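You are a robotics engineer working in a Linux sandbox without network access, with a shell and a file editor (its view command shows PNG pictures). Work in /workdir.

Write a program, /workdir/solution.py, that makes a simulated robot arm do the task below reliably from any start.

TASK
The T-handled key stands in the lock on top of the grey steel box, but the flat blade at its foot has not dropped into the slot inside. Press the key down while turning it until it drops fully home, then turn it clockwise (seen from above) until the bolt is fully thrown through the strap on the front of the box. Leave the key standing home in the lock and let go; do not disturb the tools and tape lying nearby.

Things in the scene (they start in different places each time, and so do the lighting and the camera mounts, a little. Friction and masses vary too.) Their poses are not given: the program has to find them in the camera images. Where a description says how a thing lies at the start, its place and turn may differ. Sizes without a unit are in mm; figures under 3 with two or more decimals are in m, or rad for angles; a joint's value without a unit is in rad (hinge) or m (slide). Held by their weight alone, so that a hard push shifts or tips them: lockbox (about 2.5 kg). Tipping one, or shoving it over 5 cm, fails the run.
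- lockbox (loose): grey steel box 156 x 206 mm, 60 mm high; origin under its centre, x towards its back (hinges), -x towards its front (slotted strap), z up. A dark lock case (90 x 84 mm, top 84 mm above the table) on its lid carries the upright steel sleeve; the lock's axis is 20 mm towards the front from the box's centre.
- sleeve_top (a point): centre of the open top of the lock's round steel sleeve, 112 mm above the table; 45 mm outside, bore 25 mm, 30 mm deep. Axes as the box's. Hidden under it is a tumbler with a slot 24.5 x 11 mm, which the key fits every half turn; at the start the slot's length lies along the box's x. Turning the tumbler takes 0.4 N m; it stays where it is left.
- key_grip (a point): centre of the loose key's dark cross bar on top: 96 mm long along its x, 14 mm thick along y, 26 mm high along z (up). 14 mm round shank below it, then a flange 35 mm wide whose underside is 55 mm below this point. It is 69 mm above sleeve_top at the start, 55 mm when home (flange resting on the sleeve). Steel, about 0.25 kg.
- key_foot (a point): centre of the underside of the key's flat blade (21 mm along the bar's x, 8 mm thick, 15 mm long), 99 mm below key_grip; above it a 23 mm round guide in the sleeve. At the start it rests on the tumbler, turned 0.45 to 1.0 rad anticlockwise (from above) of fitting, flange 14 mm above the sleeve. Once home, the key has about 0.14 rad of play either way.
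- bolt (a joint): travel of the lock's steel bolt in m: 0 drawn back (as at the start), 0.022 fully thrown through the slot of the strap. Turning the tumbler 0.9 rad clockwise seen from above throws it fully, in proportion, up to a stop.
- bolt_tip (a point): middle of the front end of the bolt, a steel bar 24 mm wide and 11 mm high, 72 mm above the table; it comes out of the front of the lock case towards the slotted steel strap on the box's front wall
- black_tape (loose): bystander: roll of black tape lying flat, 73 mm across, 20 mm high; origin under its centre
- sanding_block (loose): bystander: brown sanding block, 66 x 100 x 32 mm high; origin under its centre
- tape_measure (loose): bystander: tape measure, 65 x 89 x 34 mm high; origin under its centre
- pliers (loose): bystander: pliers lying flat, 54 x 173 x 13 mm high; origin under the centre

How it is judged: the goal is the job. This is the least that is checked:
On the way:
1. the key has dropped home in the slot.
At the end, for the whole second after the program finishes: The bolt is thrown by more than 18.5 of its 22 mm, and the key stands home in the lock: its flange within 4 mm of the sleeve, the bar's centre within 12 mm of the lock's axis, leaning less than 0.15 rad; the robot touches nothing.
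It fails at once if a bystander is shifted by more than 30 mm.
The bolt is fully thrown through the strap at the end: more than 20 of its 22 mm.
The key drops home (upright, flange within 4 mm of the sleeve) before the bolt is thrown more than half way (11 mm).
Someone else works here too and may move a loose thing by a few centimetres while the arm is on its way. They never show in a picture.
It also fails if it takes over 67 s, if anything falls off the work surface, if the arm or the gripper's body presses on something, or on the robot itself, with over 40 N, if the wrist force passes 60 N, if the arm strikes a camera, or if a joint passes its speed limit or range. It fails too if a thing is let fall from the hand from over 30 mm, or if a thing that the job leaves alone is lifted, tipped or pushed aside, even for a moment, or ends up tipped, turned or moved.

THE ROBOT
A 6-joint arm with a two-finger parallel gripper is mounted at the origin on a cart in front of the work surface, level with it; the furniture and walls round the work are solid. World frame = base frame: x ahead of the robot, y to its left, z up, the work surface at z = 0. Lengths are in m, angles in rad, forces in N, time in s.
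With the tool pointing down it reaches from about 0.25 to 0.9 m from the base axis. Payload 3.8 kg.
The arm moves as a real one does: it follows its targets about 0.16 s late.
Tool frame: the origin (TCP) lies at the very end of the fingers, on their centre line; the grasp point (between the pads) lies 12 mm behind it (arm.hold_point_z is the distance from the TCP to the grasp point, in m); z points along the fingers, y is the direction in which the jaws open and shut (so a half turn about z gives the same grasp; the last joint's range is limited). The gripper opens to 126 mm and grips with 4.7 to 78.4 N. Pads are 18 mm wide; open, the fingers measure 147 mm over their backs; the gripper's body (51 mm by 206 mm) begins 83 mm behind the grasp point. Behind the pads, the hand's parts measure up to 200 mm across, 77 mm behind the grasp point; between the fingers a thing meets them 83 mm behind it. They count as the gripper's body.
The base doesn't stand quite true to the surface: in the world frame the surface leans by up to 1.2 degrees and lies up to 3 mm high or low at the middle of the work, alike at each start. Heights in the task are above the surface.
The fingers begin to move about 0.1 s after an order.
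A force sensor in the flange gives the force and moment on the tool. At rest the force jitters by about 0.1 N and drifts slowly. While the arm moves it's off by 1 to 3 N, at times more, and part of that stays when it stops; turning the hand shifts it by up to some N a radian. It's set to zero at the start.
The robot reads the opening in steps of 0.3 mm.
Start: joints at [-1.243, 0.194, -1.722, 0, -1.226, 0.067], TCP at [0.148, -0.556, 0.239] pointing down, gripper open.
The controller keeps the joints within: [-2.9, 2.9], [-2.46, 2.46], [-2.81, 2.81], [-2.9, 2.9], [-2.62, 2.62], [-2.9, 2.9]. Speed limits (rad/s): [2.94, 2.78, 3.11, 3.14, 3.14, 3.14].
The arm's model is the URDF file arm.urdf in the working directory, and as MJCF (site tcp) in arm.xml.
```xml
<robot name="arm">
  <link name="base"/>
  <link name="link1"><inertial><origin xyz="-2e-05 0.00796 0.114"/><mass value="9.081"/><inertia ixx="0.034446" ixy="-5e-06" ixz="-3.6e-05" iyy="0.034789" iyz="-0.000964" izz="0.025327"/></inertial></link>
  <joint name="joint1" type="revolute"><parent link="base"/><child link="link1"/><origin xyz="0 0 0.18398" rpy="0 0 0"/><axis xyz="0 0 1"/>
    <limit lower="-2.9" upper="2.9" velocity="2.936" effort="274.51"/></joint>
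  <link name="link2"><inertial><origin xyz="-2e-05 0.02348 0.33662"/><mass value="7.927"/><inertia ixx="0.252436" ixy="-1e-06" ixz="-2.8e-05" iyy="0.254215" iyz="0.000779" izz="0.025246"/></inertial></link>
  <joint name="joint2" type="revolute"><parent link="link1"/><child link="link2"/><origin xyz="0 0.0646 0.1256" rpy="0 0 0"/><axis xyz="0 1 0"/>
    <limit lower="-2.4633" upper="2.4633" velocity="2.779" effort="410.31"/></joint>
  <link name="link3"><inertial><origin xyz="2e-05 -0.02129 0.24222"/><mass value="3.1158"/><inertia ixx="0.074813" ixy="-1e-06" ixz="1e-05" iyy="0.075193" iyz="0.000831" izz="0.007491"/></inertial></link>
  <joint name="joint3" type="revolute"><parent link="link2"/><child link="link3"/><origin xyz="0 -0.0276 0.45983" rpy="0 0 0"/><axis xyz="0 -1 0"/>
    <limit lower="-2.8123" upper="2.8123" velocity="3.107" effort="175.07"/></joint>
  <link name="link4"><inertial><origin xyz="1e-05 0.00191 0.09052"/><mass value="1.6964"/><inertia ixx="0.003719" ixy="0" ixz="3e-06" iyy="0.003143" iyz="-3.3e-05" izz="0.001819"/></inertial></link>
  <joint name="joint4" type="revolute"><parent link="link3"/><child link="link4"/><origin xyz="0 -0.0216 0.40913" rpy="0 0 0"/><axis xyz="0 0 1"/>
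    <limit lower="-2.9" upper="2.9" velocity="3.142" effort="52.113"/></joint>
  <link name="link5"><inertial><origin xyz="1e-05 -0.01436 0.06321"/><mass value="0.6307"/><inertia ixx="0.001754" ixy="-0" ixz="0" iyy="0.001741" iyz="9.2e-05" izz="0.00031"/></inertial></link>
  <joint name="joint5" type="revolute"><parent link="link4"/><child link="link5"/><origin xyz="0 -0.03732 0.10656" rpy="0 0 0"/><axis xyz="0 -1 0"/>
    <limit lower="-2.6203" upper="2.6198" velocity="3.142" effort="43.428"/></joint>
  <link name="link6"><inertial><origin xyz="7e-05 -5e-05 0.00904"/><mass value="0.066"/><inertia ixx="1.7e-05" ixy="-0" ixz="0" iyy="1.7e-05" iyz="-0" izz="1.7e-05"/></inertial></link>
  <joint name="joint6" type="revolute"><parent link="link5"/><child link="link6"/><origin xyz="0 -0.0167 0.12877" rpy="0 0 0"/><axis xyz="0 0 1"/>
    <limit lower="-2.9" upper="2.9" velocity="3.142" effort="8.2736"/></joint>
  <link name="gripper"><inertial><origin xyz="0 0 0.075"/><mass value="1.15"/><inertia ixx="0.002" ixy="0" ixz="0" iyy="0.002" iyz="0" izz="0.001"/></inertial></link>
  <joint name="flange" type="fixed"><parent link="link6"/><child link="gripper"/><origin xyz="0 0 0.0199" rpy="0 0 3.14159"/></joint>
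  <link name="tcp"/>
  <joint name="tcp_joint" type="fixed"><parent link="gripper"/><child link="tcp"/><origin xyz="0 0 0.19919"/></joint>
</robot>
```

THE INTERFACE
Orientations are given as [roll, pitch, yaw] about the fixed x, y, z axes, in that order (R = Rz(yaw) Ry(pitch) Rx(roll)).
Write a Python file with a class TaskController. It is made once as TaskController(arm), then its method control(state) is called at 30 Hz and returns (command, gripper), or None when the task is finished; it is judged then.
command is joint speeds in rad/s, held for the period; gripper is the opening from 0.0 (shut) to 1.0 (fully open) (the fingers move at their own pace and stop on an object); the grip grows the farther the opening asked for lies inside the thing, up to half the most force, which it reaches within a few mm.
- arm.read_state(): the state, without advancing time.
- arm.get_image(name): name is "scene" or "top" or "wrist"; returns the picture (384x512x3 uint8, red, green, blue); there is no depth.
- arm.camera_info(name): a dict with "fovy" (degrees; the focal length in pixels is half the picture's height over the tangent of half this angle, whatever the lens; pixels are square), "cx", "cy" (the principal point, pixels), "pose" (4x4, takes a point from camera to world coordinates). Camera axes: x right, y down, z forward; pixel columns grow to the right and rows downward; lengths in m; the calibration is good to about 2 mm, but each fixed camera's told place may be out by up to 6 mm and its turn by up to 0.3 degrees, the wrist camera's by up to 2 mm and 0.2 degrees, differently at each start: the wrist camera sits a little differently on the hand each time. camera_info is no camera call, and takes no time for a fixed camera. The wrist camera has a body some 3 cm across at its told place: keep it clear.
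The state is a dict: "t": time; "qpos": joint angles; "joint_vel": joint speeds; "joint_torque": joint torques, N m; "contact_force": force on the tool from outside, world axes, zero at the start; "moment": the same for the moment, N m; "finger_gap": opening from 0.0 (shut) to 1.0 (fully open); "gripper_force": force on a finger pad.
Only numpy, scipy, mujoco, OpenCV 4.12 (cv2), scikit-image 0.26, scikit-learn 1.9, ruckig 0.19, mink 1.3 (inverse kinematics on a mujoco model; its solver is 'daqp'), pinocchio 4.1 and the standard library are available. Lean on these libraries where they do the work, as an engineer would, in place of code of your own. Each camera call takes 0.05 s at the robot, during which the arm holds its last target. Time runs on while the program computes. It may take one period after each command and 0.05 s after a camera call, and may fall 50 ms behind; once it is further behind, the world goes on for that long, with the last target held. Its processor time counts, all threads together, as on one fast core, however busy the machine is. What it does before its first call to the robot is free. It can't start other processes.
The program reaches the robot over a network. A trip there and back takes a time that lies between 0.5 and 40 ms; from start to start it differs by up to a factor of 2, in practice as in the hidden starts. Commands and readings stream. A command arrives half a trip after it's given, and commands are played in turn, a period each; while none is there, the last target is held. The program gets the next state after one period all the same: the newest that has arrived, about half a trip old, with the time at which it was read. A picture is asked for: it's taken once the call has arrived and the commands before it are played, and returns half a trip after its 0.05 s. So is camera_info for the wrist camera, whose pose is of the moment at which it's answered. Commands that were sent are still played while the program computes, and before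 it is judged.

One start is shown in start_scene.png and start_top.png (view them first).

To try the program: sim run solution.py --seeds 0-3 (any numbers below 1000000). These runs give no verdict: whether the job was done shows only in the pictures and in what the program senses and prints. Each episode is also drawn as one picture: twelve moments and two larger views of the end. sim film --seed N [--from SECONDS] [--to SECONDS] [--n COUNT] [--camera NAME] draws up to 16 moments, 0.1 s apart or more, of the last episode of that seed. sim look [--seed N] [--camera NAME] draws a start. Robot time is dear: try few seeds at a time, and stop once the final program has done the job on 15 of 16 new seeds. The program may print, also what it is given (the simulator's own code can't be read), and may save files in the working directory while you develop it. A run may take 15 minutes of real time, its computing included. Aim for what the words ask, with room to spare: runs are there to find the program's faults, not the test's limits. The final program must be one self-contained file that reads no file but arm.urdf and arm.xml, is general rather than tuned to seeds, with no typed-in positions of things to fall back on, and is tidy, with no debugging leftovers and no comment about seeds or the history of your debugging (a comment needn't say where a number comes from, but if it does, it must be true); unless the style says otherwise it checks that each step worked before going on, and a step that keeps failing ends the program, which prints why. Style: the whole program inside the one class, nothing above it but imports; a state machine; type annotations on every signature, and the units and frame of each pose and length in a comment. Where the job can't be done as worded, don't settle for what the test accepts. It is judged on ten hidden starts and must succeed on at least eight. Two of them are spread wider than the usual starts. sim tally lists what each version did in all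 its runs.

View /workdir/start_scene.png

View /workdir/start_top.png

```bash
cd /workdir; ls -la; cat arm.xml; sim --help; nproc
```

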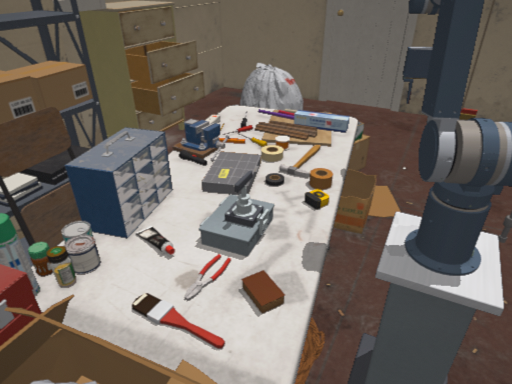

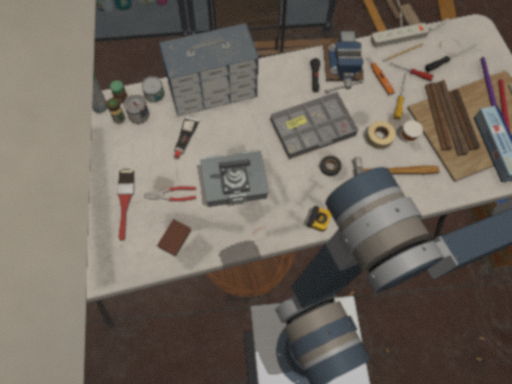

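```text
total 572
drwxr-xr-x  3 agent agent   4096 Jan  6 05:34 .
drwxr-xr-x 23 root  root    4096 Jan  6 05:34 ..
-rw-r--r--  1 agent agent   3054 Jan  1  1970 arm.urdf
-rw-r--r--  1 agent agent   2088 Jan  1  1970 arm.xml
drwxr-xr-x  2 agent agent   4096 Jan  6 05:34 pics
-rw-r--r--  1 agent agent 267327 Jan  1  1970 start_scene.png
-rw-r--r--  1 agent agent 294266 Jan  1  1970 start_top.png
<mujoco model="arm">
  <compiler angle="radian" eulerseq="XYZ"/>
  <worldbody>
    <body name="link1" pos="0 0 0.18398" euler="0 0 0">
      <joint name="joint1" axis="0 0 1" range="-2.9 2.9" armature="11.5"/>
      <inertial pos="-2e-05 0.00796 0.114" mass="9.081" fullinertia="0.034446 0.034789 0.025327 -5e-06 -3.6e-05 -0.000964"/>
      <body name="link2" pos="0 0.0646 0.1256" euler="0 0 0">
        <joint name="joint2" axis="0 1 0" range="-2.4633 2.4633" armature="19.7"/>
        <inertial pos="-2e-05 0.02348 0.33662" mass="7.927" fullinertia="0.252436 0.254215 0.025246 -1e-06 -2.8e-05 0.000779"/>
        <body name="link3" pos="0 -0.0276 0.45983" euler="0 0 0">
          <joint name="joint3" axis="0 -1 0" range="-2.8123 2.8123" armature="6.49"/>
          <inertial pos="2e-05 -0.02129 0.24222" mass="3.1158" fullinertia="0.074813 0.075193 0.007491 -1e-06 1e-05 0.000831"/>
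          <body name="link4" pos="0 -0.0216 0.40913" euler="0 0 0">
            <joint name="joint4" axis="0 0 1" range="-2.9 2.9" armature="0.256"/>
            <inertial pos="1e-05 0.00191 0.09052" mass="1.6964" fullinertia="0.003719 0.003143 0.001819 0 3e-06 -3.3e-05"/>
            <body name="link5" pos="0 -0.03732 0.10656" euler="0 0 0">
              <joint name="joint5" axis="0 -1 0" range="-2.6203 2.6198" armature="0.24"/>
              <inertial pos="1e-05 -0.01436 0.06321" mass="0.6307" fullinertia="0.001754 0.001741 0.00031 -0 0 9.2e-05"/>
              <body name="link6" pos="0 -0.0167 0.12877" euler="0 0 0">
                <joint name="joint6" axis="0 0 1" range="-2.9 2.9" armature="0.0208"/>
                <inertial pos="7e-05 -5e-05 0.00904" mass="0.066" fullinertia="1.7e-05 1.7e-05 1.7e-05 -0 0 -0"/>
                <body name="gripper" pos="0 0 0.0199" euler="0 0 3.14159">
                  <inertial pos="0 0 0.075" mass="1.15" diaginertia="0.002 0.002 0.001"/>
                  <site name="tcp" pos="0 0 0.19919"/>
                </body>
              </body>
            </body>
          </body>
        </body>
      </body>
    </body>
  </worldbody>
</mujoco>usage: sim [-h] {run,look,film,tally} ...

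positional arguments:
  {run,look,film,tally}

options:
  -h, --help            show this help message and exit
4
```

```bash
cd /workdir; for c in run look film tally; do sim $c --help; done; ls pics; for s in 1 2 3 4 5 6; do sim look --seed $s --camera top; done; sim look --seed 1 --camera wrist; python -c "import matplotlib; print('mpl')"; which python; python -V
```

```text
usage: sim run [-h] [--seeds SEEDS] [--film] program

positional arguments:
  program

options:
  -h, --help     show this help message and exit
  --seeds SEEDS
  --film
usage: sim look [-h] [--seed SEED] [--camera CAMERA]

options:
  -h, --help       show this help message and exit
  --seed SEED
  --camera CAMERA
usage: sim film [-h] [--seed SEED] [--from START] [--to STOP] [--n N]
                [--camera CAMERA]

options:
  -h, --help       show this help message and exit
  --seed SEED
  --from START
  --to STOP
  --n N
  --camera CAMERA
usage: sim tally [-h] [program]

positional arguments:
  program

options:
  -h, --help  show this help message and exit
picture: /workdir/pics/look_1.png
picture: /workdir/pics/look_2.png
picture: /workdir/pics/look_3.png
picture: /workdir/pics/look_4.png
picture: /workdir/pics/look_5.png
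picture: /workdir/pics/look_6.png
picture: /workdir/pics/look_7.png
/bin/python
Python 3.13.15
Traceback (most recent call last):
  File "<string>", line 1, in <module>
    import matplotlib; print('mpl')
    ^^^^^^^^^^^^^^^^^
ModuleNotFoundError: No module named 'matplotlib'
```

```bash
cd /workdir; python -c "
import cv2,numpy as np
im=[cv2.imread(f'pics/look_{i}.png') for i in range(1,8)]
print([i.shape for i in im])
cv2.imwrite('m.png',np.vstack([np.hstack(im[:3]),np.hstack(im[3:6])]))
a=cv2.imread('start_scene.png')[170:270,180:300];b=cv2.imread('start_top.png')[130:230,175:295]
cv2.imwrite('z.png',cv2.resize(np.hstack([a,b]),None,fx=6,fy=6,interpolation=cv2.INTER_CUBIC))
"
```

View /workdir/m.png

View /workdir/z.png

View /workdir/pics/look_7.png

```text
[(384, 512, 3), (384, 512, 3), (384, 512, 3), (384, 512, 3), (384, 512, 3), (384, 512, 3), (384, 512, 3)]
```

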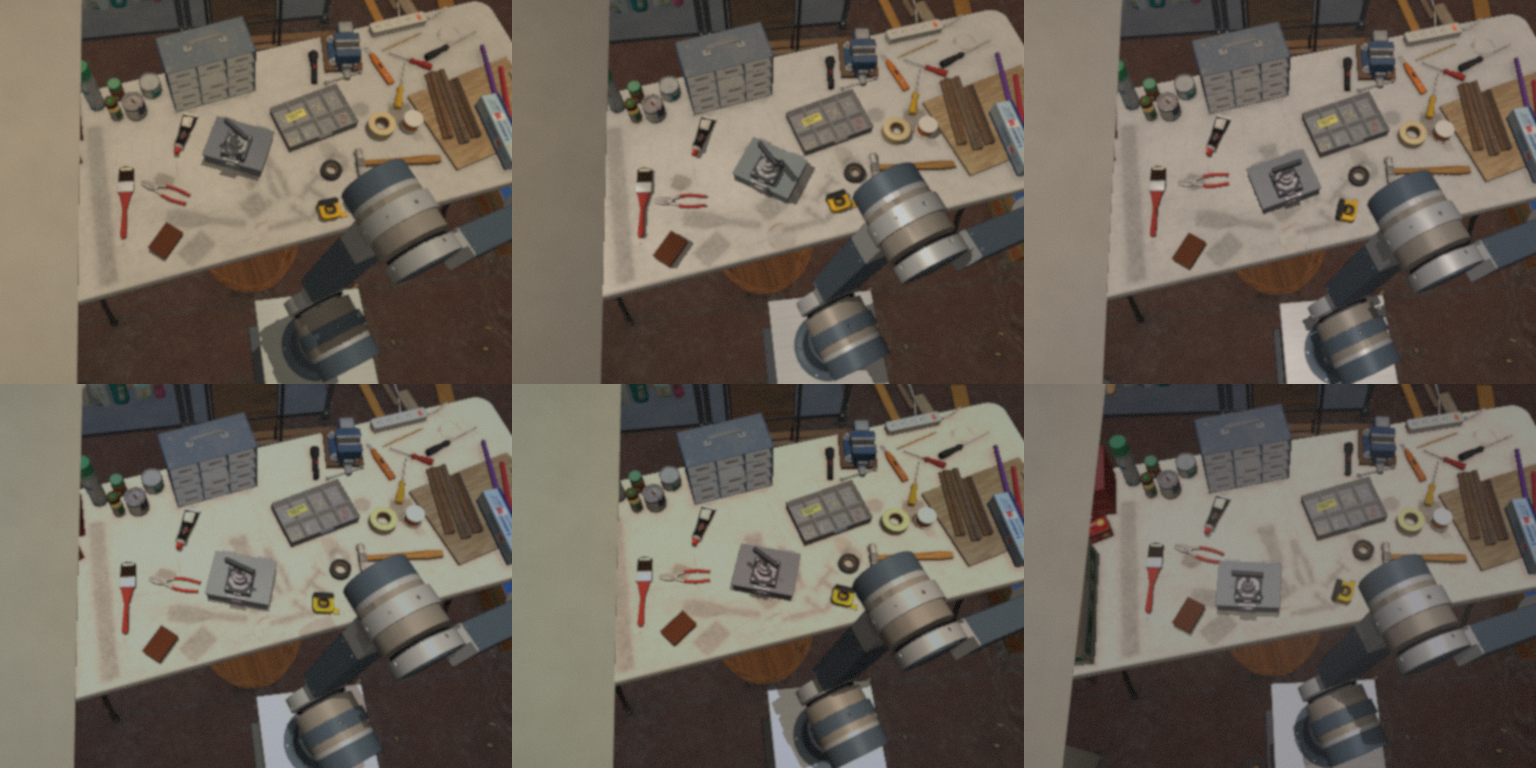

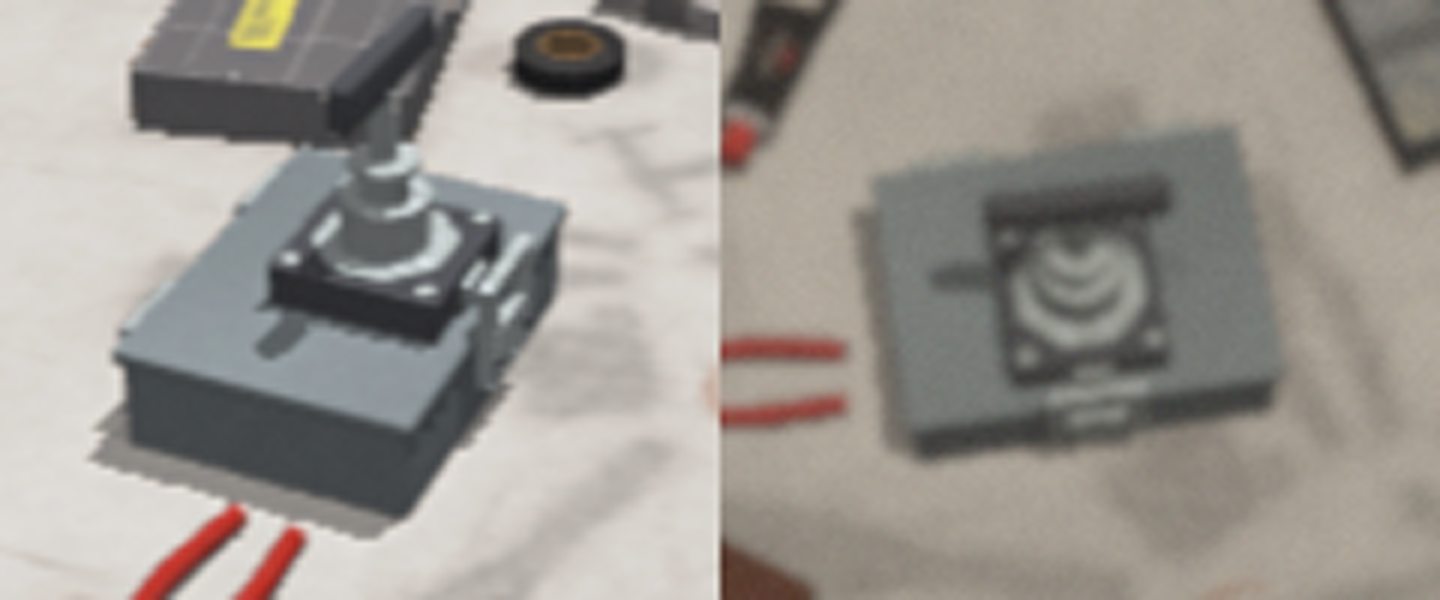

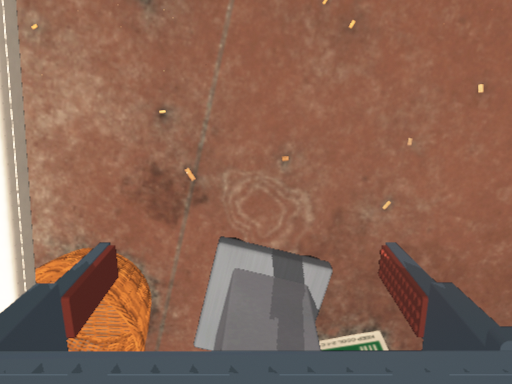

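```bash
cd /workdir; mkdir -p data; cat > probe0.py <<'E'
import numpy as np, pickle, mujoco
class TaskController:
    def __init__(s,arm):
        s.arm=arm
    def control(s,st):
        np.set_printoptions(precision=4,suppress=True)
        print(st, s.arm.hold_point_z, [a for a in dir(s.arm) if a[0]!='_'])
        d={}
        for n in ('scene','top','wrist'):
            d[n]=(s.arm.get_image(n),s.arm.camera_info(n)); print(n,d[n][1])
        m=mujoco.MjModel.from_xml_path('arm.xml');dd=mujoco.MjData(m);dd.qpos[:]=st['qpos'];mujoco.mj_kinematics(m,dd)
        T=np.eye(4);T[:3,:3]=dd.site_xmat[0].reshape(3,3);T[:3,3]=dd.site_xpos[0]
        print(T,np.linalg.inv(T)@np.array(d['wrist'][1]['pose']))
        pickle.dump(d,open('data/p0.pkl','wb'))
        return None
E
sim run probe0.py --seeds 1
```

```text
seed 1: ran (1.52 s)
  peaks (forces smoothed over 0.04 s; joint_speed as a share of its limit): {'wrist_N': 0.07, 'joint_speed': 0.0}
  printed:
    {'t': 0.0, 'qpos': array([-1.2428,  0.1942, -1.7234,  0.0001, -1.2257,  0.0672]), 'joint_vel': array([-0.0001,  0.0001,  0.0107, -0.0001,  0.0005,  0.0006]), 'joint_torque': array([  0.5227, -51.6809,  34.357 ,  -0.8873,   0.0115,   0.0535]), 'contact_force': array([0., 0., 0.]), 'moment': array([0.0101, 0.0067, 0.0038]), 'gripper_force': 0.0, 'finger_gap': 0.9998731769181992} 0.0115 ['Unreachable', 'camera_info', 'get_image', 'hold_point_z', 'read_state']
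    scene {'fovy': 54.418649046115526, 'cx': 257.9782058110797, 'cy': 197.39734093690137, 'pose': array([[-0.9023, -0.2338,  0.3623,  0.1189],
           [-0.4311,  0.4735, -0.768 ,  1.0067],
           [ 0.0079, -0.8492, -0.528 ,  0.6918],
           [ 0.    ,  0.    ,  0.    ,  1.    ]])}
    top {'fovy': 41.76551313081637, 'cx': 245.16362265073826, 'cy': 187.1713316200389, 'pose': array([[-0.121 , -0.9119,  0.3922, -0.1366],
           [-0.9926,  0.1094, -0.0518,  0.2364],
           [ 0.0043, -0.3956, -0.9184,  1.5382],
           [ 0.    ,  0.    ,  0.    ,  1.    ]])}
    wrist {'fovy': 51.06913836615087, 'cx': 256.98360236654713, 'cy': 195.8356182469295, 'pose': array([[-0.9664, -0.2474, -0.07  ,  0.1669],
           [-0.2571,  0.9288,  0.2668, -0.6363],
           [-0.001 ,  0.2759, -0.9612,  0.416 ],
           [ 0.    ,  0.    ,  0.    ,  1.    ]])}
    [[ 0.2578 -0.9662 -0.0005  0.1481]
     [-0.9662 -0.2578  0.0016 -0.555 ]
     [-0.0017  0.     -1.      0.2376]
     [ 0.      0.      0.      1.    ]] [[-0.0008 -0.9617 -0.2742  0.083 ]
     [ 1.     -0.0005 -0.0012  0.0028]
     [ 0.001  -0.2742  0.9617 -0.1785]
     [ 0.      0.      0.      1.    ]]
1 run
```

```bash
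cd /workdir; cat > t0.py <<'E'
import pickle,numpy as np,cv2
d=pickle.load(open('data/p0.pkl','rb'))
def proj(P,c):
    T=c['pose'];p=(P-T[:3,3])@T[:3,:3];f=192/np.tan(np.radians(c['fovy'])/2)
    return p[...,:2]/p[...,2:]*f+[c['cx'],c['cy']]
xs=np.arange(1.0,0.15,-.002);ys=np.arange(.7,-.6,-.002)
X,Y=np.meshgrid(xs,ys,indexing='ij');P=np.stack([X,Y,X*0+.06],-1)
o=[]
for n in('top','scene'):
    uv=proj(P,d[n][1]).astype('f4');im=cv2.remap(d[n][0],uv[...,0],uv[...,1],cv2.INTER_CUBIC)
    for x in np.arange(.2,1,.1):
        for y in np.arange(-.5,.7,.1): cv2.circle(im,(int((.7-y)/.002),int((1-x)/.002)),1 if abs(y)>.01 else 3,(0,255,0),-1)
    o.append(im)
cv2.imwrite('m.png',np.hstack(o)[...,::-1])
E
python t0.py
```

View /workdir/m.png

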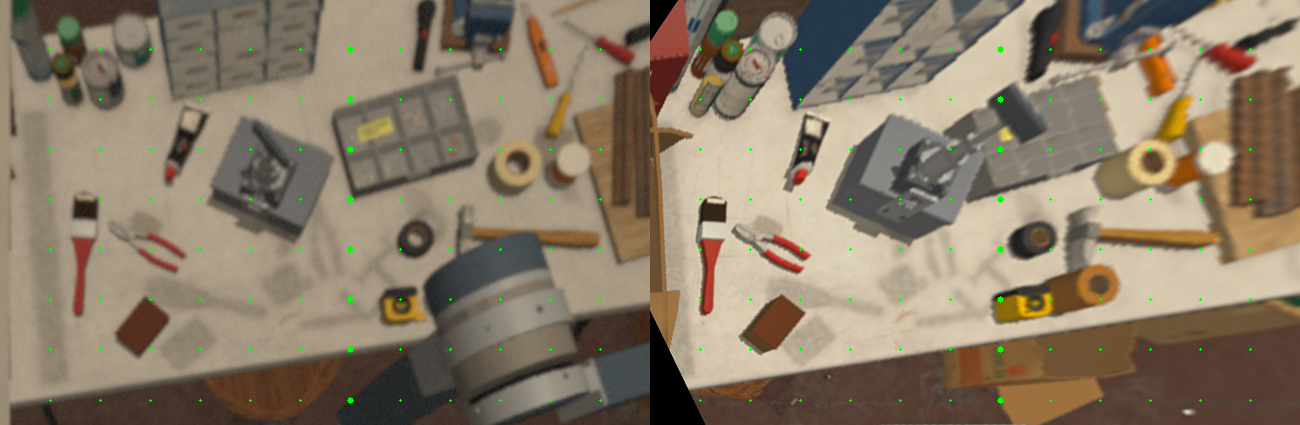

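```bash
cd /workdir; cat > probe1.py <<'E'
import numpy as np, pickle, mujoco
from scipy.optimize import least_squares
from scipy.spatial.transform import Rotation as Ro
class TaskController:
    def __init__(s,arm):
        s.arm=arm;s.m=mujoco.MjModel.from_xml_path('arm.xml');s.d=mujoco.MjData(s.m);s.g=None
    def fk(s,q):
        s.d.qpos[:]=q;mujoco.mj_kinematics(s.m,s.d);T=np.eye(4);T[:3,:3]=s.d.site_xmat[0].reshape(3,3);T[:3,3]=s.d.site_xpos[0];return T
    def ik(s,p,yaw):
        R=Ro.from_euler('xyz',[np.pi,0,yaw]).as_matrix()
        a=np.arctan2(p[1],p[0])
        def f(q):
            T=s.fk(q);return np.r_[T[:3,3]-p,Ro.from_matrix(T[:3,:3]@R.T).as_rotvec()]
        return least_squares(f,[a,.3,-1.5,0,-1.3,a-yaw]).x
    def run(s):
        q=s.st['qpos'].copy();out=[];log=[]
        for p,yaw,T in (((.62,.16,.36),.25,2.6),((.635,.168,.30),1.2,1.3),((.627,.168,.23),2.25,1.3),((.627,.168,.26),-.9,2.6)):
            g=s.ik(np.array(p),yaw);n=int(T*30);u=np.linspace(0,1,n+1);w=u**3*(10-15*u+6*u*u)
            for k in range(n+18):
                yield (g-q)*(w[k+1]-w[k])*30 if k<n else np.zeros(6)
                log.append(s.st)
            q=g
            print(np.round(s.st['qpos']-g,4),s.st['contact_force'].round(2),s.st['moment'].round(3))
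            im=s.arm.get_image('wrist');c=s.arm.camera_info('wrist');out.append((im,c,s.fk(s.st['qpos'])))
        pickle.dump((out,log),open('data/p1.pkl','wb'))
    def control(s,st):
        s.st=st
        if s.g is None:s.g=s.run()
        v=next(s.g,None)
        return None if v is None else (v,1.0)
E
sim run probe1.py --seeds 1; python -c "
import pickle,cv2,numpy as np
o,l=pickle.load(open('data/p1.pkl','rb'));i=[cv2.resize(a[0][...,::-1],None,fx=1.75,fy=1.75,interpolation=cv2.INTER_CUBIC) for a in o]
cv2.imwrite('m.png',np.vstack([np.hstack(i[:2]),np.hstack(i[2:])]))"
```

View /workdir/m.png

```text
seed 1: ran (11.86 s)
  peaks (forces smoothed over 0.04 s; joint_speed as a share of its limit): {'wrist_N': 1.02, 'joint_speed': 0.71}
  printed:
    [-0.0005 -0.0008  0.0009  0.0001  0.      0.    ] [ 1.24  7.94 -0.45] [ 0.032 -0.01   0.136]
    [ 0.     -0.0008  0.0014  0.0001 -0.0006 -0.    ] [-3.15 10.23  0.99] [0.049 0.005 0.141]
    [-0.     -0.0008  0.0013  0.0001 -0.     -0.    ] [-7.57  7.41  0.31] [0.045 0.047 0.069]
    [ 0.     -0.0005  0.0006  0.0001  0.0004 -0.0001] [ 2.08  1.96 -0.17] [0.007 0.003 0.037]
seed 1 drawn, picture: /workdir/pics/film_2_1.png
1 run
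```

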